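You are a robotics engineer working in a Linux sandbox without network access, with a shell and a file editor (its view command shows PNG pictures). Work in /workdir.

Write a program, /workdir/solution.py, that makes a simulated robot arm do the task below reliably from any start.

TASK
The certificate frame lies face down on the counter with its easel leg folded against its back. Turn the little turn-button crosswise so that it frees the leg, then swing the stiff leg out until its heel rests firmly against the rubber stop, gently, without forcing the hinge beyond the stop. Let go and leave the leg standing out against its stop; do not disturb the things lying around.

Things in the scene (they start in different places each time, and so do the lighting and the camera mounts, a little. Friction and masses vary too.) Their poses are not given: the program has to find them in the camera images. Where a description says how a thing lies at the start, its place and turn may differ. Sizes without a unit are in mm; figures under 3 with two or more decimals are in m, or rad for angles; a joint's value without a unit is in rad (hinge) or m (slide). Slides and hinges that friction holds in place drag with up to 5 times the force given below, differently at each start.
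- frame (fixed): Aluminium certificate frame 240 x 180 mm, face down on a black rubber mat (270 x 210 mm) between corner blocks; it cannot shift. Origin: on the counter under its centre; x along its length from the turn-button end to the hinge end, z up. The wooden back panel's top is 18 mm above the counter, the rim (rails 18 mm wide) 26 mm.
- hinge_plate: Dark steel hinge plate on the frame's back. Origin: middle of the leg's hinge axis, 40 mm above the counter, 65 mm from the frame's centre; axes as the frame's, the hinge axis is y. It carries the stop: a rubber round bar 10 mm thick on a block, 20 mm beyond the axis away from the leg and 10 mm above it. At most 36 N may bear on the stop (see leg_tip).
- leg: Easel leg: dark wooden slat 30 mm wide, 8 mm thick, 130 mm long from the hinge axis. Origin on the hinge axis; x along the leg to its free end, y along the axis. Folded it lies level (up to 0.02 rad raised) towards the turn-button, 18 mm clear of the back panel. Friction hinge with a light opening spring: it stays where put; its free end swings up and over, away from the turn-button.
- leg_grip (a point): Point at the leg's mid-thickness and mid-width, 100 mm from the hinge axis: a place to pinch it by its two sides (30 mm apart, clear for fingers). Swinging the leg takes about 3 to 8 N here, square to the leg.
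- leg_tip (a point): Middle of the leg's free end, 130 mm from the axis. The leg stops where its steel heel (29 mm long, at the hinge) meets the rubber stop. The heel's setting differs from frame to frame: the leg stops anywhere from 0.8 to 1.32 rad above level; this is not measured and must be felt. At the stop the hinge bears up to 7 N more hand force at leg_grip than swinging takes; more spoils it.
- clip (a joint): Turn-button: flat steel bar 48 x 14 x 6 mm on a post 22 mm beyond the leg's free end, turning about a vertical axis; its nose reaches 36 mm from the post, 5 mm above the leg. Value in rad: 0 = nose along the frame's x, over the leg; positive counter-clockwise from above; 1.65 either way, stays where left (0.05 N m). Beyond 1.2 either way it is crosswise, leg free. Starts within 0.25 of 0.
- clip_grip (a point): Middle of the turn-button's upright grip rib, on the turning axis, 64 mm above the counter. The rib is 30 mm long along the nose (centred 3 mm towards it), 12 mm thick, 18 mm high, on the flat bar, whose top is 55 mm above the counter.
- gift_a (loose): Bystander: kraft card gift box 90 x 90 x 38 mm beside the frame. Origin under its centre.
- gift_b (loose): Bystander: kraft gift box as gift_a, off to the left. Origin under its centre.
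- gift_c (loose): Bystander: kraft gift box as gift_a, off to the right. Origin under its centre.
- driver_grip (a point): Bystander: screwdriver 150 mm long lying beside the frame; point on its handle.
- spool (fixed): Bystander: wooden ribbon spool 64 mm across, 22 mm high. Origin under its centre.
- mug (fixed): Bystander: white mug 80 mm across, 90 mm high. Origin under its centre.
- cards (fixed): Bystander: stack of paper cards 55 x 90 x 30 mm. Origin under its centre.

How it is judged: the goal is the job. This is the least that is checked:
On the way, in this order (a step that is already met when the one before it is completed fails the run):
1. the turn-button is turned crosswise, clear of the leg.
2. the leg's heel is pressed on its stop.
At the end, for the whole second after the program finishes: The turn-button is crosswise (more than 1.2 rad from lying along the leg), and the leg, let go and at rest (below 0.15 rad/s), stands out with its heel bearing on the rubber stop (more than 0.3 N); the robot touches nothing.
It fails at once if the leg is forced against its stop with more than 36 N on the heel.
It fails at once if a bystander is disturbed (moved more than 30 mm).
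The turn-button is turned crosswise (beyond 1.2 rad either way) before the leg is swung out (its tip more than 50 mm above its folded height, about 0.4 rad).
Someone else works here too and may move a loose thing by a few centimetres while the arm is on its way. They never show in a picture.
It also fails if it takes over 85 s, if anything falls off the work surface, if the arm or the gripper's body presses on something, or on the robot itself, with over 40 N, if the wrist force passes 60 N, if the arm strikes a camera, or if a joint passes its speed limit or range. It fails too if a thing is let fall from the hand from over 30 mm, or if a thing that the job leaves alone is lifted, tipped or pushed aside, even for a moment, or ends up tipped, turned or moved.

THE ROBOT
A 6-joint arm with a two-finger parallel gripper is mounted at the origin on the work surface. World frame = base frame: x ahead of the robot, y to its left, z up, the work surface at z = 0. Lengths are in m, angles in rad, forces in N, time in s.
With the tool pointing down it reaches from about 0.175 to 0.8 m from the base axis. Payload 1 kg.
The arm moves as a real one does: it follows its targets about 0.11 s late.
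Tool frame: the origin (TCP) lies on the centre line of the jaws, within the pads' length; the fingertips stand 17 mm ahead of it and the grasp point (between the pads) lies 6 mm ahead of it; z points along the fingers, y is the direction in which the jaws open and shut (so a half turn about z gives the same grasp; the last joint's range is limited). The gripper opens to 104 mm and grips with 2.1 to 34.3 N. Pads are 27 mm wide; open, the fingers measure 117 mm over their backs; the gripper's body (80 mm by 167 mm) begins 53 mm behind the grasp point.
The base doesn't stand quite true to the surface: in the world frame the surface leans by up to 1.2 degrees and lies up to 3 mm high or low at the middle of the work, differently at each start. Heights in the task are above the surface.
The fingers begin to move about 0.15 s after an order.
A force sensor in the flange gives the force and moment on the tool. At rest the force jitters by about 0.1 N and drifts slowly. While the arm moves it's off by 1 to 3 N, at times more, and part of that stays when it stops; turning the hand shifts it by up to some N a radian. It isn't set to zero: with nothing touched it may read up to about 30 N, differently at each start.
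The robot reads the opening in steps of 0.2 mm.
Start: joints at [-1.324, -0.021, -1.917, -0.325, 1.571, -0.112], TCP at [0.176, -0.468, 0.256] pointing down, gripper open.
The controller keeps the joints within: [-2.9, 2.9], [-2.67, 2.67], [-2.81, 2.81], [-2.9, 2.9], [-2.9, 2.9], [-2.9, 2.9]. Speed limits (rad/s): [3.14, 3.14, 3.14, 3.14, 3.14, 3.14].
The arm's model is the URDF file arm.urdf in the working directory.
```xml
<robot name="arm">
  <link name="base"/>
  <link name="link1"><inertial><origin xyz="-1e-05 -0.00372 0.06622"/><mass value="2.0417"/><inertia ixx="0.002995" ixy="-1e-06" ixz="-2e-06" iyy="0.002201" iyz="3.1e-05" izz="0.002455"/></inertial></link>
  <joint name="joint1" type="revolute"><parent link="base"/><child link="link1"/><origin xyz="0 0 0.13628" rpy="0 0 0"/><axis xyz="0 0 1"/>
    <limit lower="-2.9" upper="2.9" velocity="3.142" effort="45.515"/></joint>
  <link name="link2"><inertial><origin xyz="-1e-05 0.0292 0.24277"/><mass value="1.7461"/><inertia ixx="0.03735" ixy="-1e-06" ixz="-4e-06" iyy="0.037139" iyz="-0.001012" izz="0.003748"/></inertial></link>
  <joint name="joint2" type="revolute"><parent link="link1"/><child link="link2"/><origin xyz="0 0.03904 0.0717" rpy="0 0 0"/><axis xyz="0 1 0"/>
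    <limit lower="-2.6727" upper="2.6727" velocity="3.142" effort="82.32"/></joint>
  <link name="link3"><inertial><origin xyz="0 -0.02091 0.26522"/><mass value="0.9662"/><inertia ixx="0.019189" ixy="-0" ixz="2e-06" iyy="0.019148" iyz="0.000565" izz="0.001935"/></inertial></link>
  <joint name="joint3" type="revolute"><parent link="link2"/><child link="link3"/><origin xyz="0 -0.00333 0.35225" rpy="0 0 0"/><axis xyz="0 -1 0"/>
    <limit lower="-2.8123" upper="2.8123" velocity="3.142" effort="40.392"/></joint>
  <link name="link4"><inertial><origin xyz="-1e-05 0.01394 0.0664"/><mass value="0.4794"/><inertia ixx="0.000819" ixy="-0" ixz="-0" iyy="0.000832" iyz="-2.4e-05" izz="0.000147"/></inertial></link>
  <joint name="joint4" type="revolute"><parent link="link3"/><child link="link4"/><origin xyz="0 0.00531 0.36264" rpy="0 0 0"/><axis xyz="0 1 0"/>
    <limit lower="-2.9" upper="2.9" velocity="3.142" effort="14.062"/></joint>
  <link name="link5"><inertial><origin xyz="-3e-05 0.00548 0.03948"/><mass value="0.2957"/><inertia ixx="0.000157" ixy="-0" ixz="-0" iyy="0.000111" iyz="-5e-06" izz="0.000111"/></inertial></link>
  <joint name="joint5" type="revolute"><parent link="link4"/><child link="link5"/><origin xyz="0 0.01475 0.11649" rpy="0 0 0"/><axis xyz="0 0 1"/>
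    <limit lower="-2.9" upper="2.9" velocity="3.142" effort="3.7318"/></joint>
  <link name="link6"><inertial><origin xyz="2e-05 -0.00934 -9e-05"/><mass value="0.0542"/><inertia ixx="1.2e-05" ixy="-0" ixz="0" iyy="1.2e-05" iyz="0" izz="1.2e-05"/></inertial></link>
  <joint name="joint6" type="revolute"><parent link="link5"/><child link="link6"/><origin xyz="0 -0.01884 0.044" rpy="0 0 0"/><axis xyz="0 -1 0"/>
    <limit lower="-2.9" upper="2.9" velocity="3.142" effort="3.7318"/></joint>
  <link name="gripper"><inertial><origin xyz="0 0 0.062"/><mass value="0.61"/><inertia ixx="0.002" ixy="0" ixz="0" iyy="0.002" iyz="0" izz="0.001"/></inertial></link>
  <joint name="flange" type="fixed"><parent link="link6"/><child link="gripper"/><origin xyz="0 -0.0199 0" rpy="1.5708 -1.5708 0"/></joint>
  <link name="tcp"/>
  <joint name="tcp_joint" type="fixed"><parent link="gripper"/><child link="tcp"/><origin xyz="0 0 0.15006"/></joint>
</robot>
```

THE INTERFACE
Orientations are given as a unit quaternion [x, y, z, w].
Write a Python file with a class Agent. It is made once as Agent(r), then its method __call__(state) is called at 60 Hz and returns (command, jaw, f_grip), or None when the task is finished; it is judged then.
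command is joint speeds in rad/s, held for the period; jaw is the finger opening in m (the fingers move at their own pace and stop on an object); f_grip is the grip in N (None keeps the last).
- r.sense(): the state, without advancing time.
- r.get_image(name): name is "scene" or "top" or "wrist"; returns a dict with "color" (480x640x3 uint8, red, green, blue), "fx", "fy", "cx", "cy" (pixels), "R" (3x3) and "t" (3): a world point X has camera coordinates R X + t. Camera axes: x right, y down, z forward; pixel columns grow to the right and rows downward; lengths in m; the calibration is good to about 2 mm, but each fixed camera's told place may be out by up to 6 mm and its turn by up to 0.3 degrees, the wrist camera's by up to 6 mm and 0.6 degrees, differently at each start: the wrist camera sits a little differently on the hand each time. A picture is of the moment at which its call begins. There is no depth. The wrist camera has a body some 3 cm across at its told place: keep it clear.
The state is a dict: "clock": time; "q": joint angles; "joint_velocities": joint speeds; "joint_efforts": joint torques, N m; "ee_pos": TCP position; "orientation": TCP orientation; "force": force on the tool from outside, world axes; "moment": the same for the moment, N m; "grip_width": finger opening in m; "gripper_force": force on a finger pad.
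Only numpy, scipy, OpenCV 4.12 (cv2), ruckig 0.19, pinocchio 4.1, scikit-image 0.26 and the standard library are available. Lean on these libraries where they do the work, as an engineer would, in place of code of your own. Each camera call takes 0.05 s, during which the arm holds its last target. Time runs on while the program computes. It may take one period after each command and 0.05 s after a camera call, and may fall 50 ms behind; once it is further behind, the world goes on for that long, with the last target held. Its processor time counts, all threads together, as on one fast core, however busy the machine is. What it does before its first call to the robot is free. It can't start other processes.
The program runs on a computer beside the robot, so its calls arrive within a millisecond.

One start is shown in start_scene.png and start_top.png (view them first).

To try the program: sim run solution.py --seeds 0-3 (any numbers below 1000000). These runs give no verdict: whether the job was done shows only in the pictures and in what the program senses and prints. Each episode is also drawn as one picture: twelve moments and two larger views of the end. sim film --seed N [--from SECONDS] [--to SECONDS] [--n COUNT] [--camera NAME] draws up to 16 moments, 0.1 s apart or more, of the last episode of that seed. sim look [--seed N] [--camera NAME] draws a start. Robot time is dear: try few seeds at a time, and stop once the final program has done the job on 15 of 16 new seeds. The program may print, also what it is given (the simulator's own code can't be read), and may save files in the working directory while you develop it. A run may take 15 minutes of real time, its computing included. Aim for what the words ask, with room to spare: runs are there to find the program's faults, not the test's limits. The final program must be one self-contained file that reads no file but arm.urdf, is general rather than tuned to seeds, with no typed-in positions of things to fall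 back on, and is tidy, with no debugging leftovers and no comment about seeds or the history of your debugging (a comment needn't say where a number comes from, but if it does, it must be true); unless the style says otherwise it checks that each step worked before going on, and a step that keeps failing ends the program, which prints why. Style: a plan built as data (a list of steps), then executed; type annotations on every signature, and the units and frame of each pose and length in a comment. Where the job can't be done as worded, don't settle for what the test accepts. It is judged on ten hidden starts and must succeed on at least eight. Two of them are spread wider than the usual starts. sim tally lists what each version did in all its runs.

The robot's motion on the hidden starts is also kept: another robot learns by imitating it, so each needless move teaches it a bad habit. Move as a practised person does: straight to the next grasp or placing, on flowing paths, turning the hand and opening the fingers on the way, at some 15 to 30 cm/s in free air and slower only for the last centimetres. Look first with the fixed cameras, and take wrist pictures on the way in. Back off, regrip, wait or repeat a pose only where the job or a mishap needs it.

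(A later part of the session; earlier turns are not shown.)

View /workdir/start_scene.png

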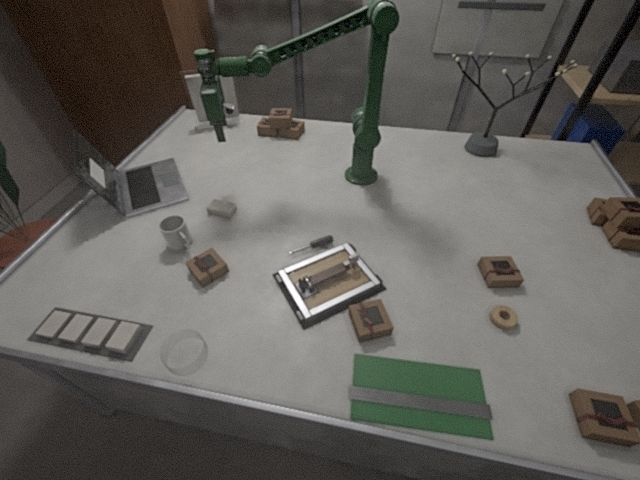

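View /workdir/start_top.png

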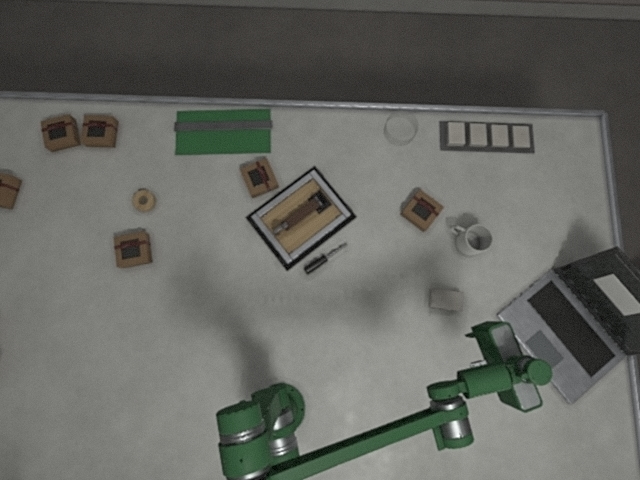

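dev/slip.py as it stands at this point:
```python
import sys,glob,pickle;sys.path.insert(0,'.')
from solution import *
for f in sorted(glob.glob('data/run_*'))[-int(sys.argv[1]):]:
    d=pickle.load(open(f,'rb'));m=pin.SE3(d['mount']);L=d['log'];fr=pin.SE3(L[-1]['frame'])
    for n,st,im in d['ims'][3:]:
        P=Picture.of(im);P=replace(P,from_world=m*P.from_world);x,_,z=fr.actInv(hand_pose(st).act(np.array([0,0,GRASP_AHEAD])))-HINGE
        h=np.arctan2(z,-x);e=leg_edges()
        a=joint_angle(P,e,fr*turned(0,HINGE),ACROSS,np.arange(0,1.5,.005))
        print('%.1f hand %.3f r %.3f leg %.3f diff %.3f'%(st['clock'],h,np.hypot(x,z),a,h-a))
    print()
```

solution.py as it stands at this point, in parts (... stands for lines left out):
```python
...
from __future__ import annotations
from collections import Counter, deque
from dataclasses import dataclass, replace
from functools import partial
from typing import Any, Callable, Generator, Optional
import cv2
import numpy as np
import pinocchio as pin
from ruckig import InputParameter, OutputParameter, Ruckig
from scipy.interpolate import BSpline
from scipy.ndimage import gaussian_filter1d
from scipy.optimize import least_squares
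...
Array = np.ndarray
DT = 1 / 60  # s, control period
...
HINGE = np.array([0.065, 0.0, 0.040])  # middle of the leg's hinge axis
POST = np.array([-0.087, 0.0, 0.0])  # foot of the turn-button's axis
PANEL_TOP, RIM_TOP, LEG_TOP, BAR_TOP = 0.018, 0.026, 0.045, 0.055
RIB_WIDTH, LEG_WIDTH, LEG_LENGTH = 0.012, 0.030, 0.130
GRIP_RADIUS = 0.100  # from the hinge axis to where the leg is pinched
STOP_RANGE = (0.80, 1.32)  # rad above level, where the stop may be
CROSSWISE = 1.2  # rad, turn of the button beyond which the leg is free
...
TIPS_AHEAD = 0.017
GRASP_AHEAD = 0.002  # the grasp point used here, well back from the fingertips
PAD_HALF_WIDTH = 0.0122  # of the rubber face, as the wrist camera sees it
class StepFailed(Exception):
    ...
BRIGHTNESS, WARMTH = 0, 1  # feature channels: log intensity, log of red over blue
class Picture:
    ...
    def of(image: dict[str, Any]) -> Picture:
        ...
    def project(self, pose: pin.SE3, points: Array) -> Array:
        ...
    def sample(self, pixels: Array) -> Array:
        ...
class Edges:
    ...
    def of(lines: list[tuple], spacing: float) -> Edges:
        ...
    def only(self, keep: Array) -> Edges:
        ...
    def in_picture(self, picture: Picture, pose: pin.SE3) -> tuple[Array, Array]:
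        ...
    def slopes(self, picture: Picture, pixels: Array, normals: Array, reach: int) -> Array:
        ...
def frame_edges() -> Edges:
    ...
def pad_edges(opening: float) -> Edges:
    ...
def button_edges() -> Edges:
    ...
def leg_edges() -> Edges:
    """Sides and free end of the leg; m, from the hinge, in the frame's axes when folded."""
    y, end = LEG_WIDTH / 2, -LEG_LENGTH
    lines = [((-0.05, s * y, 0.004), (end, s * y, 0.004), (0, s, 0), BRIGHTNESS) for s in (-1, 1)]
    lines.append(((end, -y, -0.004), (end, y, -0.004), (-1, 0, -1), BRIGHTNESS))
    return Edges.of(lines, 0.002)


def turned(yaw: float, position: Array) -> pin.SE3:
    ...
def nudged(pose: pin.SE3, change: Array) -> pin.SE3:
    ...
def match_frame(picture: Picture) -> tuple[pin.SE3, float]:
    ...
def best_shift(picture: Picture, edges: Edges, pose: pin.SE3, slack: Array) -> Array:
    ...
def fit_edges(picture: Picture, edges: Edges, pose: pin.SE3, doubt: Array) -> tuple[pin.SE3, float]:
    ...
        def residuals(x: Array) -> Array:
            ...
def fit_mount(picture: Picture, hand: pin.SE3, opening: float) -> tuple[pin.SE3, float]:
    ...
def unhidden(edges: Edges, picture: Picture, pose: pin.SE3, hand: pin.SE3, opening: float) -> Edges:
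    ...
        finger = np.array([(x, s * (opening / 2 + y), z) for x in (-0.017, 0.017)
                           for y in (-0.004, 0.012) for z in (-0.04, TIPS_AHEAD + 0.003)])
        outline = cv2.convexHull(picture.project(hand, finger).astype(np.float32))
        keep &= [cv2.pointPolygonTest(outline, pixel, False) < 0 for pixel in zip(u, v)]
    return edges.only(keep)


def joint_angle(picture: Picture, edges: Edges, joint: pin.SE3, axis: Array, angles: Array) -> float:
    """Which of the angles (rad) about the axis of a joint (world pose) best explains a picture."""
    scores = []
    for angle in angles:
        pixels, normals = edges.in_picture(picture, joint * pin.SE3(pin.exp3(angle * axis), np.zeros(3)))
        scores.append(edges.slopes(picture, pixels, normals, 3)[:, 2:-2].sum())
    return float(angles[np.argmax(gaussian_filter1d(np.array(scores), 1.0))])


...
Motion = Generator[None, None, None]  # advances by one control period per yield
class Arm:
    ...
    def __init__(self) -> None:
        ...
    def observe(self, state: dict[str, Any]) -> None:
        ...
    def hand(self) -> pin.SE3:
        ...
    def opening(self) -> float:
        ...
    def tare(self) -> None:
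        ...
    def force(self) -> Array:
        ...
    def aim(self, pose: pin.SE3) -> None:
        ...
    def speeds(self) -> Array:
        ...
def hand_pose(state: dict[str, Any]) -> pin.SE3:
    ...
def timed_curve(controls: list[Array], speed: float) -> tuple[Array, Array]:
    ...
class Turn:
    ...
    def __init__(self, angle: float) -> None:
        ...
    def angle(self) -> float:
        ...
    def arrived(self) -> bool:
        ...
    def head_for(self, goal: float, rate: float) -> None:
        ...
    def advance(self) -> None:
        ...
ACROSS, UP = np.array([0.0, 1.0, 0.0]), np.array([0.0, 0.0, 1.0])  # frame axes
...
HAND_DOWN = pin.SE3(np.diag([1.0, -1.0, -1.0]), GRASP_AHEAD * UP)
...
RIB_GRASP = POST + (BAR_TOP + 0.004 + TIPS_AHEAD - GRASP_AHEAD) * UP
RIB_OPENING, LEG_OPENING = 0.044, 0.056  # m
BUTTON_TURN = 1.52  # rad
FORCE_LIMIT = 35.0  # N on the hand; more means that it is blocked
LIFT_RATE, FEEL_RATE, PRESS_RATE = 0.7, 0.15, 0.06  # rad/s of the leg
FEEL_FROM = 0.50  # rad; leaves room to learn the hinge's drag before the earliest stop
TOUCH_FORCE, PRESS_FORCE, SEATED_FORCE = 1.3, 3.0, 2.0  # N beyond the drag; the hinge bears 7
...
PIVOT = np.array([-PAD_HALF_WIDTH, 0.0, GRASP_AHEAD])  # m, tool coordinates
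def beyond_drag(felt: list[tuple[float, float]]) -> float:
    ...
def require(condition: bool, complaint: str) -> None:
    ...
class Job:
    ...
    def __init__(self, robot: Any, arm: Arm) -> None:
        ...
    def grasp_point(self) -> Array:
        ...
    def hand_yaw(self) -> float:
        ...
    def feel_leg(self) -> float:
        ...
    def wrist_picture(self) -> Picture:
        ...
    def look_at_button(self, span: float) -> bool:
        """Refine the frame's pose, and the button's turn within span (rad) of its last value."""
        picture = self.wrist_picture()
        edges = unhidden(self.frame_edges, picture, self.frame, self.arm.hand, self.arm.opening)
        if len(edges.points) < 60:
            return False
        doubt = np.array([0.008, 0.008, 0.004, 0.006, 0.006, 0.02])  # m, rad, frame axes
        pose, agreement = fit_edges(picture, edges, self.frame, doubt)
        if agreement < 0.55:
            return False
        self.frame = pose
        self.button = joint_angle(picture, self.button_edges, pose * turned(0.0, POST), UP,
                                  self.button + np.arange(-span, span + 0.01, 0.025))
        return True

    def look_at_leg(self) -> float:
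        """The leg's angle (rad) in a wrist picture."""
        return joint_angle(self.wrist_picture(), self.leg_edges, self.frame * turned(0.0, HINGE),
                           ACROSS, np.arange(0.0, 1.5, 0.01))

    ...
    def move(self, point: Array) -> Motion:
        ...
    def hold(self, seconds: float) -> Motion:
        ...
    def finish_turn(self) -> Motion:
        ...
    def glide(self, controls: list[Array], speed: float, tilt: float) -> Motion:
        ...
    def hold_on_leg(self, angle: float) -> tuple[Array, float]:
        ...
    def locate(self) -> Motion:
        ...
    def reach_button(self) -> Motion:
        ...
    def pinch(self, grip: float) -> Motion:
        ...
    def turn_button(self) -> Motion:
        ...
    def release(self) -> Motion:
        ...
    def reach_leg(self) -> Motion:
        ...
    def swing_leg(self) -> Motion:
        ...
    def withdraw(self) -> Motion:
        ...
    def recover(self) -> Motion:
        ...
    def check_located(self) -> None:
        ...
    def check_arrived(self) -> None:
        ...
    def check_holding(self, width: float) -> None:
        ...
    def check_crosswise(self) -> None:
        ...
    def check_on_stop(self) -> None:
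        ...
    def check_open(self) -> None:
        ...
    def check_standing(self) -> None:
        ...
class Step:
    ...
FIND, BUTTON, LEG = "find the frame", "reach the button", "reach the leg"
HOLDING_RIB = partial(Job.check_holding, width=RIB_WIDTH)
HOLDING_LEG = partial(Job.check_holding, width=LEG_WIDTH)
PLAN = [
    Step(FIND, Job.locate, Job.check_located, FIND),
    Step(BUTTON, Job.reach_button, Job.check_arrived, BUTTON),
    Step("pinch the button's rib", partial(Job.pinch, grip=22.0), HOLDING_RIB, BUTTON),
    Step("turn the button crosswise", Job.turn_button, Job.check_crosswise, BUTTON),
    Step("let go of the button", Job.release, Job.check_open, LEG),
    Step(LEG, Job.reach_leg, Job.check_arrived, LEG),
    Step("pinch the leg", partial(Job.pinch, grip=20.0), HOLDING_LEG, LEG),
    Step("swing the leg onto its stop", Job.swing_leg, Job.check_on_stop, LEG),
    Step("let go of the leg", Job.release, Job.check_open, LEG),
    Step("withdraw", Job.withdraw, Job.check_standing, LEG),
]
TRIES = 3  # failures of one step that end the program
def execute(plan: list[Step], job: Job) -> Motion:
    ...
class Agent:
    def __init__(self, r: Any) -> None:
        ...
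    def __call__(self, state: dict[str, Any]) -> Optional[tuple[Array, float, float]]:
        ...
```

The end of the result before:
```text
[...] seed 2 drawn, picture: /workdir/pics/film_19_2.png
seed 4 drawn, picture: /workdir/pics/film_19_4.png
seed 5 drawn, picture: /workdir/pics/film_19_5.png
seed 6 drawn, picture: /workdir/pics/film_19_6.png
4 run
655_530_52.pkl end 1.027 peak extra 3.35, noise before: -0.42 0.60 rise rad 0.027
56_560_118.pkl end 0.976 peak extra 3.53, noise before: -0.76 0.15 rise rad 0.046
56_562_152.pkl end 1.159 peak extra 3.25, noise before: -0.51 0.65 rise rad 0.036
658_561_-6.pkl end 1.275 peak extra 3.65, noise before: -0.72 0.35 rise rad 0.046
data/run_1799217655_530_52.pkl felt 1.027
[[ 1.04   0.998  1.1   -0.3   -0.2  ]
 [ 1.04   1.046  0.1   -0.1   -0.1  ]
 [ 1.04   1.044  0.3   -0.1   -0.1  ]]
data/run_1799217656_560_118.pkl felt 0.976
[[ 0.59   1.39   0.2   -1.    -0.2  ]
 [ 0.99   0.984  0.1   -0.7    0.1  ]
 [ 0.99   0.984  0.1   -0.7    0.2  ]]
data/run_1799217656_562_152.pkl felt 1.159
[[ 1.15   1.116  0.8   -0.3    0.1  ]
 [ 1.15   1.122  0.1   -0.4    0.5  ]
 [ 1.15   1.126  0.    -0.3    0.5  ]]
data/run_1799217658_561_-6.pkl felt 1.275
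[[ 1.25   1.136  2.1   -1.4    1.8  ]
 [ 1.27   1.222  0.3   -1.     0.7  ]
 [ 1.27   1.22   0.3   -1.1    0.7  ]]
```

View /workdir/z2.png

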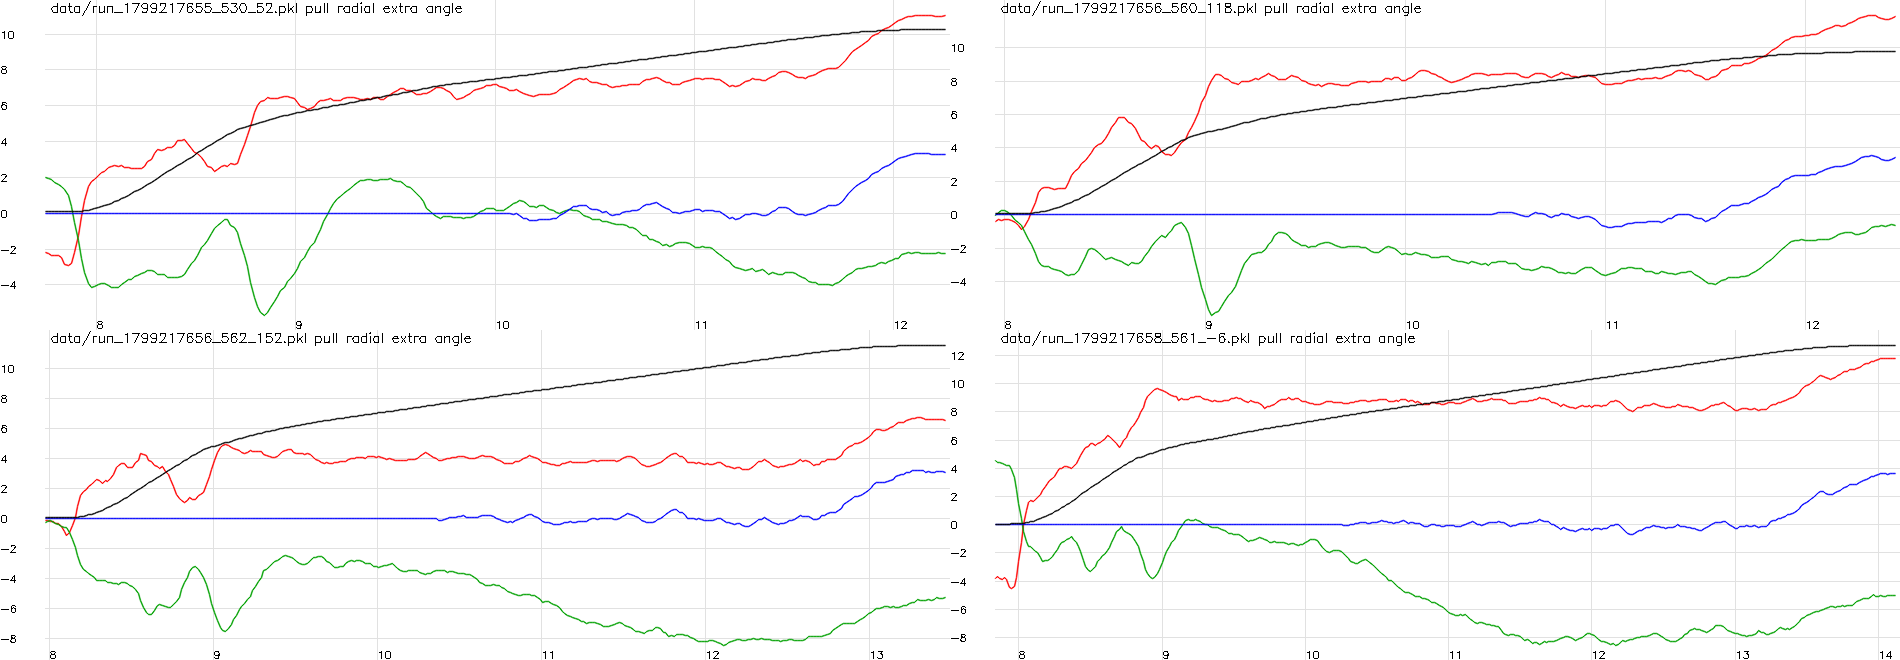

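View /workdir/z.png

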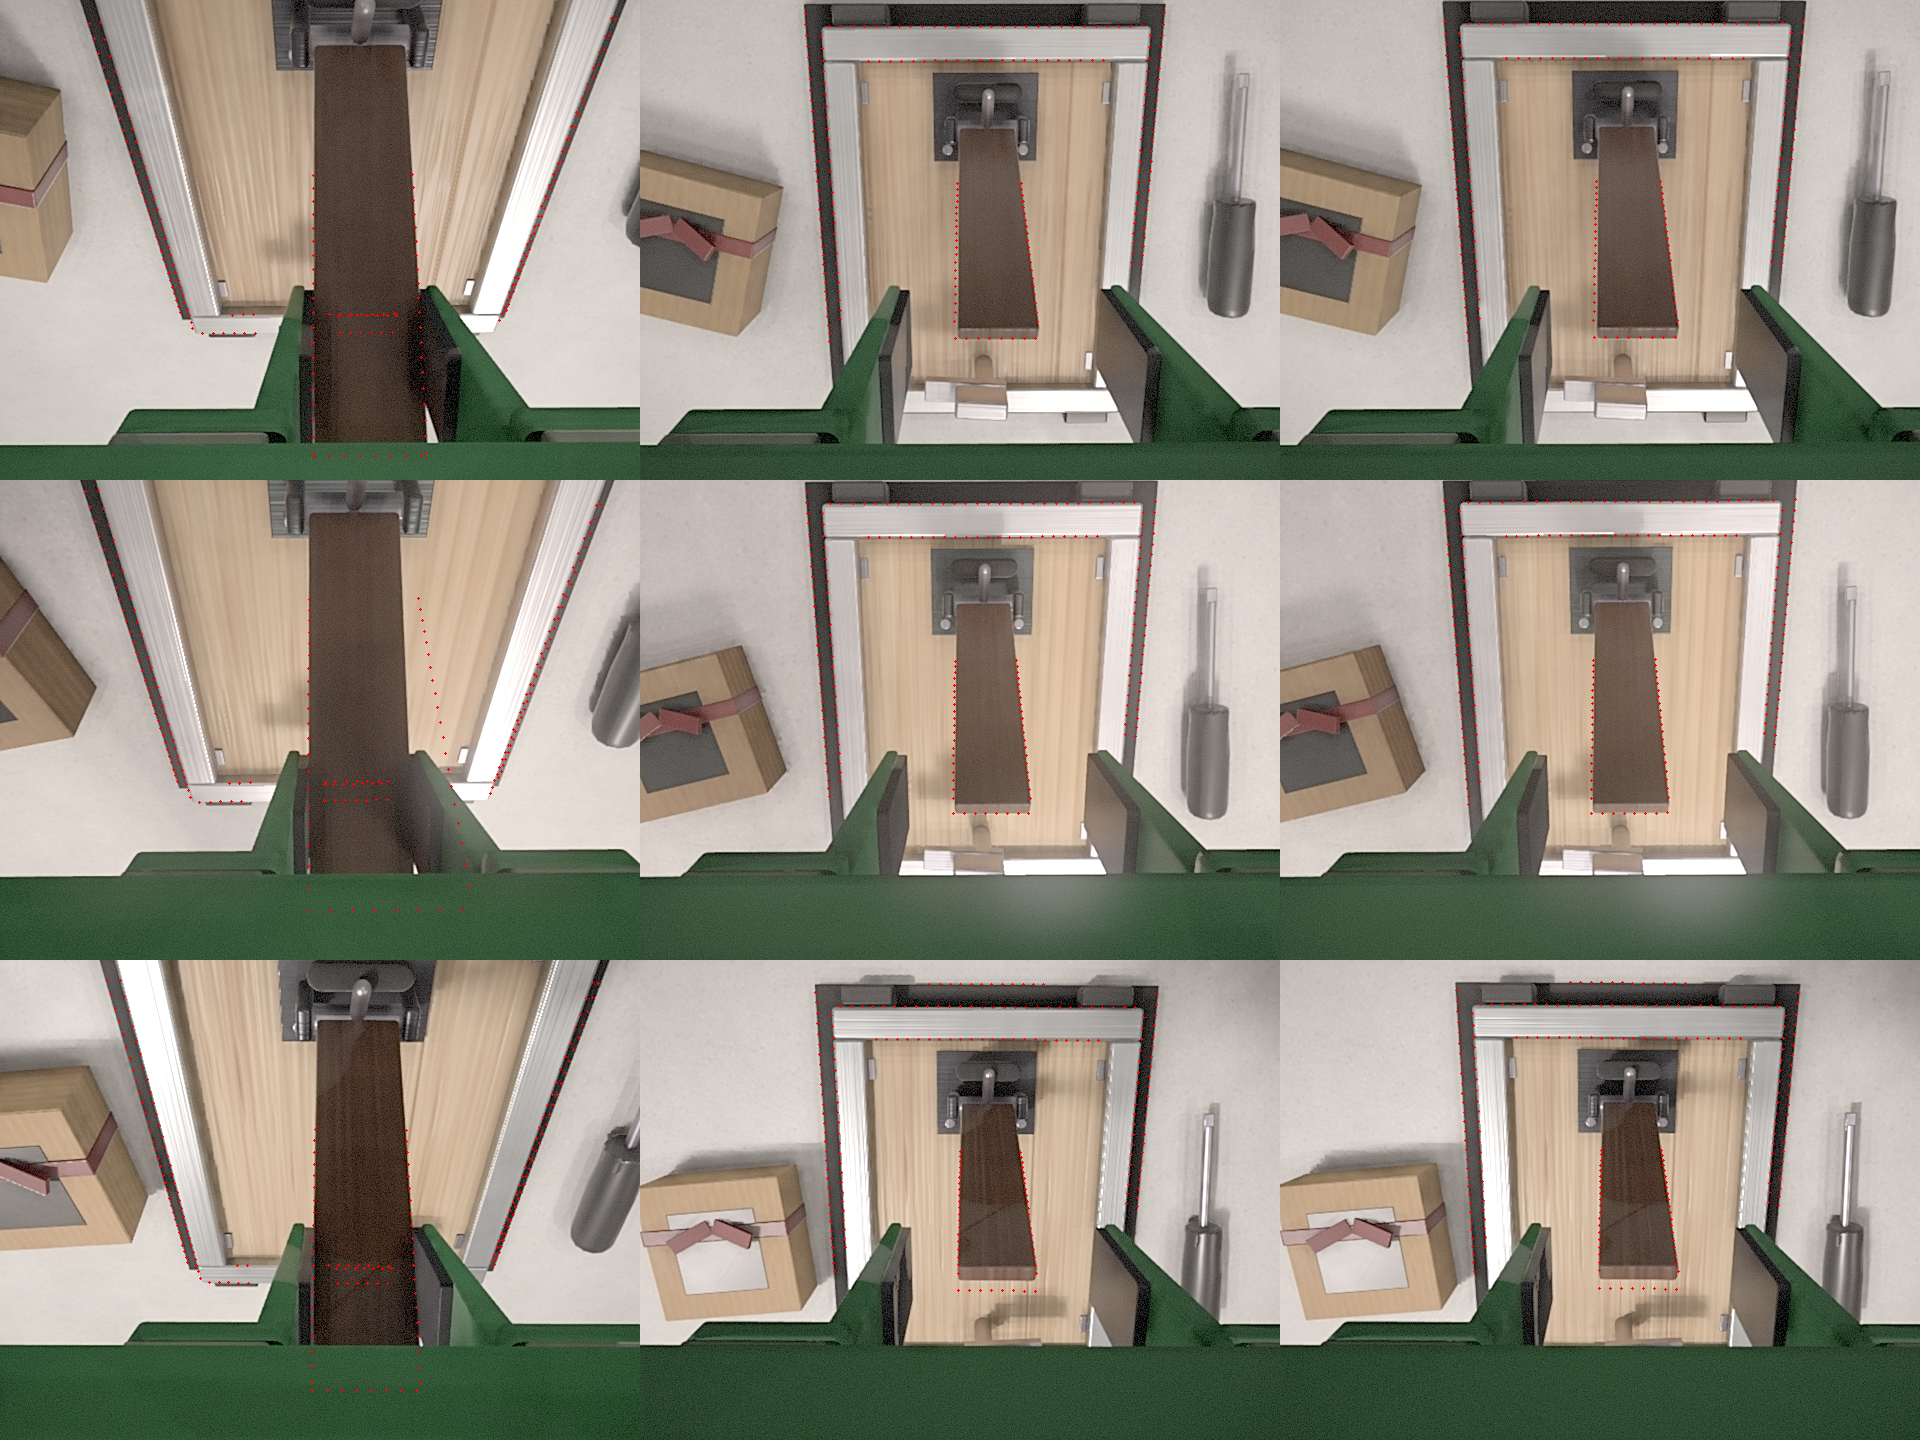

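```bash
cd /workdir; python - <<'E'
s=open('solution.py').read()
def rep(a,b):
    global s
    assert s.count(a)==1,(s.count(a),a)
    s=s.replace(a,b)
rep("scores.append(edges.slopes(picture, pixels, normals, 3)[:, 2:-2].sum())","scores.append(edges.slopes(picture, pixels, normals, slack).max(axis=1).clip(0, 0.1).sum())")
rep('''def joint_angle(picture: Picture, edges: Edges, joint: pin.SE3, axis: Array, angles: Array) -> float:
    """Which of the angles (rad) about the axis of a joint (world pose) best explains a picture."""''','''def joint_angle(picture: Picture, edges: Edges, joint: pin.SE3, axis: Array, angles: Array,
                slack: int) -> float:
    """Which of the angles (rad) about the axis of a joint (world pose) best explains a picture.

    The edges may lie up to slack (px) from where they are expected.
    """''')
rep("self.button + np.arange(-span, span + 0.01, 0.025))","self.button + np.arange(-span, span + 0.01, 0.025), slack=2)")
rep("ACROSS, np.arange(0.0, 1.5, 0.01))","ACROSS, np.arange(0.0, 1.5, 0.02), slack=5)")
rep('''    lines = [((-0.05, s * y, 0.004), (end, s * y, 0.004), (0, s, 0), BRIGHTNESS) for s in (-1, 1)]
    lines.append(((end, -y, -0.004), (end, y, -0.004), (-1, 0, -1), BRIGHTNESS))
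    return Edges.of(lines, 0.002)''','''    lines = [((-0.09, s * y, 0.004), (end, s * y, 0.004), (0, s, 0), BRIGHTNESS) for s in (-1, 1)]
    lines.append(((end, -y, -0.004), (end, y, -0.004), (-1, 0, -1), BRIGHTNESS))
    return Edges.of(lines, 0.001)''')
open('solution.py','w').write(s)
E
cat > dev/vt2.py <<'E'
import sys,glob,pickle,time;sys.path.insert(0,'.')
from solution import *
np.set_printoptions(precision=3,suppress=True,linewidth=200);rng=np.random.default_rng(0)
for f in sorted(glob.glob('data/run_*'))[2:]:
    d=pickle.load(open(f,'rb'));m=pin.SE3(d['mount']);L=d['log'];fr=pin.SE3(L[-1]['frame'])
    def pic(i): P=Picture.of(d['ims'][i][2]);return replace(P,from_world=m*P.from_world)
    P=pic(-2);N=lambda s:nudged(fr,rng.uniform(-1,1,6)*[s,s,s,0,0,0])
    a=np.array([joint_angle(P,leg_edges(),N(.002)*turned(0,HINGE),ACROSS,np.arange(0,1.5,.02),5) for _ in range(12)])
    t0=time.process_time();P=pic(2);st=d['ims'][2][1];t1=time.process_time()
    b=np.array([joint_angle(P,button_edges(),N(.0005)*turned(0,POST),UP,np.arange(-s,s+.01,.025),2) for s in [.35]*4+[1.]*2])
    R=[];T=[]
    for _ in range(15):
        p=nudged(fr,rng.uniform(-1,1,6)*[.014,.014,.005,.015,.015,.02]);t=time.process_time()
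        q,ag=fit_edges(P,unhidden(frame_edges(),P,p,hand_pose(st),st['grip_width']),p,np.array([0.008, 0.008, 0.004, 0.006, 0.006, 0.02]));T.append(time.process_time()-t)
        R.append((np.linalg.norm(q.act(POST+.06*UP)-fr.act(POST+.06*UP))*1e3,ag))
    R=np.array(R);print('felt %.2f'%L[-1]['leg'],a.min(),a.max(),'button',b,'err max %.1f ag min %.2f t %.3f %.3f'%(R[:,0].max(),R[:,1].min(),np.mean(T),t1-t0))
E
python dev/vt2.py
mkdir -p looks; for s in $(seq 500 529); do for c in top wrist; do cp $(sim look --seed $s --camera $c | sed 's/picture: //') looks/${c}_$s.png; done; done
cat > dev/vt3.py <<'E'
import sys,glob,pickle,time;sys.path.insert(0,'.')
from solution import *
np.set_printoptions(precision=2,suppress=True,linewidth=200)
d=pickle.load(open(sorted(glob.glob('data/p0*'))[0],'rb'))
for s in list(range(500,530))+['x']:
    P=Picture.of(dict(d['top'],color=cv2.imread(f'looks/top_{s}.png' if s!='x' else 'start_top.png')[...,::-1]));p,sc=match_frame(P);q,ag=fit_edges(P,frame_edges(),p,np.array([.008,.008,.02,.004,.004,.05]))
    m,a=fit_mount(Picture.of(dict(d['wrist'],color=cv2.imread(f'looks/wrist_{s if s!="x" else 500}.png')[...,::-1])),hand_pose(d['st']),d['st']['grip_width'])
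    print(s,q.translation[:2],'yaw %.2f score %.2f ag %.2f'%(pin.rpy.matrixToRpy(q.rotation)[2],sc,ag),m.translation*1e3,'%.2f'%a)
E
python dev/vt3.py
cat > dev/kin.py <<'E'
import sys;sys.path.insert(0,'.')
from solution import *
import itertools,io,contextlib
for x,y,yaw,b in [(x,y,yaw,b) for x,y in[(.42,0),(.45,.3),(.5,-.25),(.62,0),(.64,.25),(.68,-.1)] for yaw in(-1.3,-.6,0,.6,1.3) for b in(-.2,.2)]:
    A=Agent(None);j=A.job;a=A.arm
    def loc(j):
        j.frame=turned(yaw,[x,y,0]);j.located=True;j.point,j.yaw=j.grasp_point(),Turn(j.hand_yaw());j.followed=[j.frame]*2;yield
    def lb(span): j.button=b;return True
    j.look_at_button=lb;j.look_at_leg=lambda:j.leg
    A.motion=execute([replace(PLAN[0],action=loc)]+PLAN[1:],j)
    q=np.array([-1.324,-0.021,-1.917,-0.325,1.571,-0.112]);w=.104;Q=[];V=[];o=io.StringIO()
    with contextlib.redirect_stdout(o):
      for k in range(3000):
        pin.framesForwardKinematics(a.model,a.data,q);M=a.data.oMf[a.tcp];v=pin.SE3ToXYZQUAT(M)
        w=max(a.jaw,.012 if j.point[0]<-.06 else .03);F=-j.frame.rotation@[np.sin(j.leg),0,np.cos(j.leg)]*max(0,j.leg-1.32)*80*(a.jaw==0)
        out=A(dict(q=q.copy(),ee_pos=v[:3],orientation=v[3:],force=F,grip_width=w,gripper_force=30))
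        if out is None:break
        q=q+out[0]*DT;Q.append(q);V.append(out[0])
    Q=np.array(Q)
    if b<0 or not o.getvalue().startswith('Done'): print(x,y,yaw,b,'q6 %.2f q3 %.2f q4 %.2f v %.2f'%(abs(Q[:,5]).max(),Q[:,2].max(),abs(Q[:,3]).max(),abs(np.array(V)).max()),o.getvalue()[:90].strip())
E
python dev/kin.py
```

```text
felt 1.25 1.1 1.1400000000000001 button [-0.225 -0.2   -0.2   -0.225 -0.225 -0.225] err max 0.4 ag min 0.90 t 0.014 0.008
felt 1.41 1.26 1.3 button [0.075 0.075 0.075 0.1   0.075 0.075] err max 0.4 ag min 0.89 t 0.014 0.008
felt 1.19 0.98 1.1400000000000001 button [-0.225 -0.2   -0.2   -0.2   -0.2   -0.225] err max 0.4 ag min 0.92 t 0.013 0.005
felt 1.36 1.22 1.32 button [0.075 0.1   0.075 0.1   0.075 0.075] err max 0.4 ag min 0.90 t 0.015 0.005
felt 1.03 1.02 1.1 button [0.225 0.225 0.225 0.225 0.225 0.225] err max 0.8 ag min 0.93 t 0.013 0.007
felt 0.98 1.0 1.04 button [0.05  0.05  0.05  0.075 0.05  0.05 ] err max 0.6 ag min 0.94 t 0.013 0.005
felt 1.16 1.1400000000000001 1.2 button [-0.225 -0.225 -0.2   -0.225 -0.225 -0.2  ] err max 0.4 ag min 0.94 t 0.014 0.005
felt 1.27 1.26 1.32 button [0.1   0.075 0.075 0.1   0.1   0.075] err max 0.4 ag min 0.88 t 0.013 0.006
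500 [0.58 0.03] yaw 0.09 score 0.74 ag 0.97 [ 2.94 -2.    0.4 ] 1.00
501 [0.54 0.01] yaw -0.34 score 0.74 ag 0.96 [ 0.86  0.51 -5.52] 1.00
502 [0.53 0.02] yaw 0.32 score 0.78 ag 0.94 [ 0.56 -1.48  0.64] 1.00
503 [ 0.65 -0.12] yaw 0.02 score 0.77 ag 0.98 [ 3.93  0.66 -2.8 ] 1.00
504 [ 0.47 -0.19] yaw 0.05 score 0.77 ag 0.99 [-3.42  6.42 -0.11] 1.00
505 [0.59 0.07] yaw 0.50 score 0.66 ag 0.90 [ 5.39  2.07 -1.15] 1.00
506 [ 0.59 -0.1 ] yaw -0.52 score 0.76 ag 0.96 [-0.75  2.6  -5.54] 1.00
507 [ 0.61 -0.16] yaw -0.18 score 0.80 ag 0.95 [ 2.13  3.88 -2.36] 1.00
508 [0.51 0.01] yaw 0.06 score 0.72 ag 0.98 [ 4.15  6.49 -0.48] 1.00
509 [0.57 0.11] yaw -0.03 score 0.73 ag 0.95 [-2.91  2.22  0.89] 1.00
510 [ 0.56 -0.05] yaw -0.32 score 0.73 ag 0.94 [ 3.77  1.86 -4.  ] 1.00
511 [ 0.58 -0.11] yaw 0.49 score 0.75 ag 0.96 [-0.02  3.52 -2.07] 1.00
512 [0.53 0.12] yaw -0.20 score 0.71 ag 0.94 [ 2.78 -0.18 -4.18] 1.00
513 [0.58 0.02] yaw 0.24 score 0.73 ag 0.94 [ 0.28  2.98 -3.46] 1.00
514 [0.54 0.15] yaw 0.35 score 0.72 ag 0.93 [ 1.23 -1.08 -1.96] 1.00
515 [ 0.52 -0.14] yaw 0.04 score 0.73 ag 0.98 [ 3.1  -2.53 -3.91] 1.00
516 [ 0.51 -0.01] yaw -0.39 score 0.72 ag 1.00 [-1.47  3.54  0.57] 1.00
517 [ 0.51 -0.15] yaw -0.28 score 0.77 ag 0.93 [-1.65  4.23  2.09] 1.00
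518 [ 0.58 -0.02] yaw 0.04 score 0.73 ag 0.99 [-1.97  5.84 -0.88] 1.00
519 [ 0.51 -0.2 ] yaw -0.14 score 0.66 ag 0.94 [4.31 2.19 0.84] 1.00
520 [ 0.56 -0.1 ] yaw -0.04 score 0.68 ag 0.99 [-1.83 -1.37 -0.96] 1.00
521 [ 0.52 -0.03] yaw -0.37 score 0.75 ag 0.95 [-2.03 -1.35 -2.63] 1.00
522 [0.47 0.12] yaw -0.33 score 0.77 ag 0.95 [3.14 3.07 0.5 ] 1.00
523 [0.57 0.03] yaw 0.11 score 0.78 ag 0.95 [-3.04  0.27  0.18] 1.00
524 [ 0.54 -0.1 ] yaw -0.13 score 0.73 ag 1.00 [ 3.85  1.78 -2.55] 1.00
525 [ 0.52 -0.19] yaw -0.42 score 0.76 ag 1.00 [ 1.7  -3.49 -0.45] 1.00
526 [ 0.62 -0.15] yaw 0.25 score 0.74 ag 0.95 [ 4.88  4.71 -1.45] 1.00
527 [ 0.53 -0.04] yaw -0.17 score 0.76 ag 0.97 [ 1.02  0.65 -5.23] 1.00
528 [ 0.53 -0.01] yaw -0.17 score 0.72 ag 0.94 [ 5.8  -0.53 -3.48] 1.00
529 [ 0.52 -0.03] yaw -0.46 score 0.71 ag 0.94 [ 4.11 -0.53 -0.6 ] 1.00
x [ 0.53 -0.03] yaw -0.90 score 0.70 ag 0.95 [ 2.94 -2.    0.4 ] 1.00
0.42 0 -1.3 -0.2 q6 1.55 q3 -1.92 q4 1.07 v 1.85 Done: button at 1.53 rad, leg on its stop at about 1.36 rad.
0.42 0 -0.6 -0.2 q6 2.09 q3 -1.83 q4 1.09 v 2.15 Done: button at -1.52 rad, leg on its stop at about 1.36 rad.
0.42 0 0 -0.2 q6 1.35 q3 -1.75 q4 1.10 v 1.96 Done: button at -1.53 rad, leg on its stop at about 1.36 rad.
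0.42 0 0.6 -0.2 q6 0.99 q3 -1.84 q4 1.09 v 1.87 Done: button at -1.53 rad, leg on its stop at about 1.36 rad.
0.42 0 1.3 -0.2 q6 1.66 q3 -1.92 q4 1.07 v 1.84 Done: button at -1.53 rad, leg on its stop at about 1.36 rad.
0.45 0.3 -1.3 -0.2 q6 2.13 q3 -1.77 q4 0.95 v 1.88 Could not reach the button: the hand is 12 mm from its target. Trying again.
Done: button
0.45 0.3 -1.3 0.2 q6 1.93 q3 -1.77 q4 0.95 v 1.88 Could not reach the button: the hand is 12 mm from its target. Trying again.
Done: button
0.45 0.3 -0.6 -0.2 q6 1.44 q3 -1.66 q4 0.94 v 1.88 Could not reach the button: the hand is 11 mm from its target. Trying again.
Done: button
0.45 0.3 -0.6 0.2 q6 1.23 q3 -1.66 q4 0.94 v 1.88 Could not reach the button: the hand is 11 mm from its target. Trying again.
Done: button
0.45 0.3 0 -0.2 q6 2.09 q3 -1.39 q4 0.96 v 2.11 Could not reach the button: the hand is 10 mm from its target. Trying again.
Done: button
0.45 0.3 0 0.2 q6 0.95 q3 -1.39 q4 0.96 v 1.93 Could not reach the button: the hand is 10 mm from its target. Trying again.
Done: button
0.45 0.3 0.6 -0.2 q6 1.38 q3 -1.29 q4 0.97 v 1.97 Could not reach the button: the hand is 9 mm from its target. Trying again.
Done: button a
0.45 0.3 0.6 0.2 q6 1.66 q3 -1.29 q4 0.97 v 2.02 Could not reach the button: the hand is 9 mm from its target. Trying again.
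Done: button a
0.45 0.3 1.3 -0.2 q6 1.25 q3 -1.45 q4 0.96 v 1.89 Could not reach the button: the hand is 9 mm from its target. Trying again.
Done: button a
0.45 0.3 1.3 0.2 q6 2.47 q3 -1.45 q4 0.96 v 2.17 Could not reach the button: the hand is 9 mm from its target. Trying again.
Done: button a
0.5 -0.25 -1.3 -0.2 q6 2.36 q3 -1.41 q4 0.93 v 2.15 Done: button at -1.51 rad, leg on its stop at about 1.36 rad.
0.5 -0.25 -0.6 -0.2 q6 1.56 q3 -1.21 q4 0.94 v 2.00 Done: button at -1.52 rad, leg on its stop at about 1.36 rad.
0.5 -0.25 0 -0.2 q6 0.86 q3 -1.28 q4 0.94 v 1.92 Done: button at -1.53 rad, leg on its stop at about 1.36 rad.
0.5 -0.25 0.6 -0.2 q6 1.30 q3 -1.55 q4 0.92 v 1.88 Done: button at -1.53 rad, leg on its stop at about 1.36 rad.
0.5 -0.25 1.3 -0.2 q6 1.99 q3 -1.80 q4 0.97 v 1.89 Done: button at -1.53 rad, leg on its stop at about 1.36 rad.
0.62 0 -1.3 -0.2 q6 1.55 q3 -1.44 q4 0.82 v 1.89 Could not reach the button: the hand is 11 mm from its target. Trying again.
Done: button
0.62 0 -1.3 0.2 q6 1.34 q3 -1.44 q4 0.82 v 1.89 Could not reach the button: the hand is 11 mm from its target. Trying again.
Done: button
0.62 0 -0.6 -0.2 q6 2.11 q3 -1.02 q4 0.85 v 2.10 Could not reach the button: the hand is 9 mm from its target. Trying again.
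Done: button a
0.62 0 -0.6 0.2 q6 0.93 q3 -1.02 q4 0.85 v 1.93 Could not reach the button: the hand is 9 mm from its target. Trying again.
Done: button a
0.62 0 0 -0.2 q6 1.41 q3 -0.88 q4 0.86 v 1.98 Could not reach the button: the hand is 8 mm from its target. Trying again.
Done: button a
0.62 0 0 0.2 q6 1.62 q3 -0.88 q4 0.86 v 2.01 Could not reach the button: the hand is 8 mm from its target. Trying again.
Done: button a
0.62 0 0.6 -0.2 q6 0.91 q3 -1.04 q4 0.85 v 1.92 Could not reach the button: the hand is 8 mm from its target. Trying again.
Done: button a
0.62 0 0.6 0.2 q6 2.31 q3 -1.04 q4 0.85 v 2.13 Could not reach the button: the hand is 8 mm from its target. Trying again.
Done: button a
0.62 0 1.3 -0.2 q6 1.62 q3 -1.46 q4 0.82 v 1.89 Could not reach the button: the hand is 9 mm from its target. Trying again.
Done: button a
0.62 0 1.3 0.2 q6 1.73 q3 -1.46 q4 0.82 v 1.89 Could not reach the button: the hand is 9 mm from its target. Trying again.
Done: button a
0.64 0.25 -1.3 -0.2 q6 1.92 q3 -1.29 q4 0.68 v 1.90 Could not reach the button: the hand is 14 mm from its target. Trying again.
Done: button
0.64 0.25 -1.3 0.2 q6 1.71 q3 -1.29 q4 0.68 v 1.90 Could not reach the button: the hand is 14 mm from its target. Trying again.
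Done: button
0.64 0.25 -0.6 -0.2 q6 2.52 q3 -1.01 q4 0.72 v 2.13 Could not reach the button: the hand is 13 mm from its target. Trying again.
Done: button
0.64 0.25 -0.6 0.2 q6 0.99 q3 -1.01 q4 0.72 v 1.91 Could not reach the button: the hand is 13 mm from its target. Trying again.
Done: button
0.64 0.25 0 -0.2 q6 1.85 q3 -0.86 q4 0.75 v 2.05 Could not reach the button: the hand is 12 mm from its target. Trying again.
Done: button
0.64 0.25 0 0.2 q6 1.19 q3 -0.86 q4 0.75 v 1.96 Could not reach the button: the hand is 12 mm from its target. Trying again.
Done: button
0.64 0.25 0.6 -0.2 q6 1.17 q3 -0.85 q4 0.75 v 1.96 Could not reach the button: the hand is 12 mm from its target. Trying again.
Done: button
0.64 0.25 0.6 0.2 q6 1.87 q3 -0.85 q4 0.75 v 2.05 Could not reach the button: the hand is 12 mm from its target. Trying again.
Done: button
0.64 0.25 1.3 -0.2 q6 1.34 q3 -1.01 q4 0.72 v 1.91 Could not reach the button: the hand is 12 mm from its target. Trying again.
Done: button
0.64 0.25 1.3 0.2 q6 1.34 q3 -1.01 q4 0.72 v 1.91 Could not reach the button: the hand is 12 mm from its target. Trying again.
Done: button
0.68 -0.1 -1.3 -0.2 q6 1.39 q3 -1.10 q4 0.71 v 1.91 Could not reach the button: the hand is 11 mm from its target. Trying again.
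Done: button
0.68 -0.1 -1.3 0.2 q6 1.18 q3 -1.10 q4 0.71 v 1.91 Could not reach the button: the hand is 11 mm from its target. Trying again.
Done: button
0.68 -0.1 -0.6 -0.2 q6 1.94 q3 -0.87 q4 0.74 v 2.06 Could not reach the button: the hand is 10 mm from its target. Trying again.
Done: button
0.68 -0.1 -0.6 0.2 q6 1.09 q3 -0.87 q4 0.74 v 1.95 Could not reach the button: the hand is 10 mm from its target. Trying again.
Done: button
0.68 -0.1 0 -0.2 q6 1.26 q3 -0.84 q4 0.75 v 1.97 Could not reach the button: the hand is 9 mm from its target. Trying again.
Done: button a
0.68 -0.1 0 0.2 q6 1.78 q3 -0.84 q4 0.75 v 2.03 Could not reach the button: the hand is 9 mm from its target. Trying again.
Done: button a
0.68 -0.1 0.6 -0.2 q6 1.01 q3 -0.94 q4 0.73 v 1.92 Could not reach the button: the hand is 9 mm from its target. Trying again.
Done: button a
0.68 -0.1 0.6 0.2 q6 2.45 q3 -0.94 q4 0.73 v 2.13 Could not reach the button: the hand is 9 mm from its target. Trying again.
Done: button a
0.68 -0.1 1.3 -0.2 q6 1.71 q3 -1.29 q4 0.69 v 1.90 Could not reach the button: the hand is 10 mm from its target. Trying again.
Done: button
0.68 -0.1 1.3 0.2 q6 1.85 q3 -1.29 q4 0.69 v 1.90 Could not reach the button: the hand is 10 mm from its target. Trying again.
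Done: button
```

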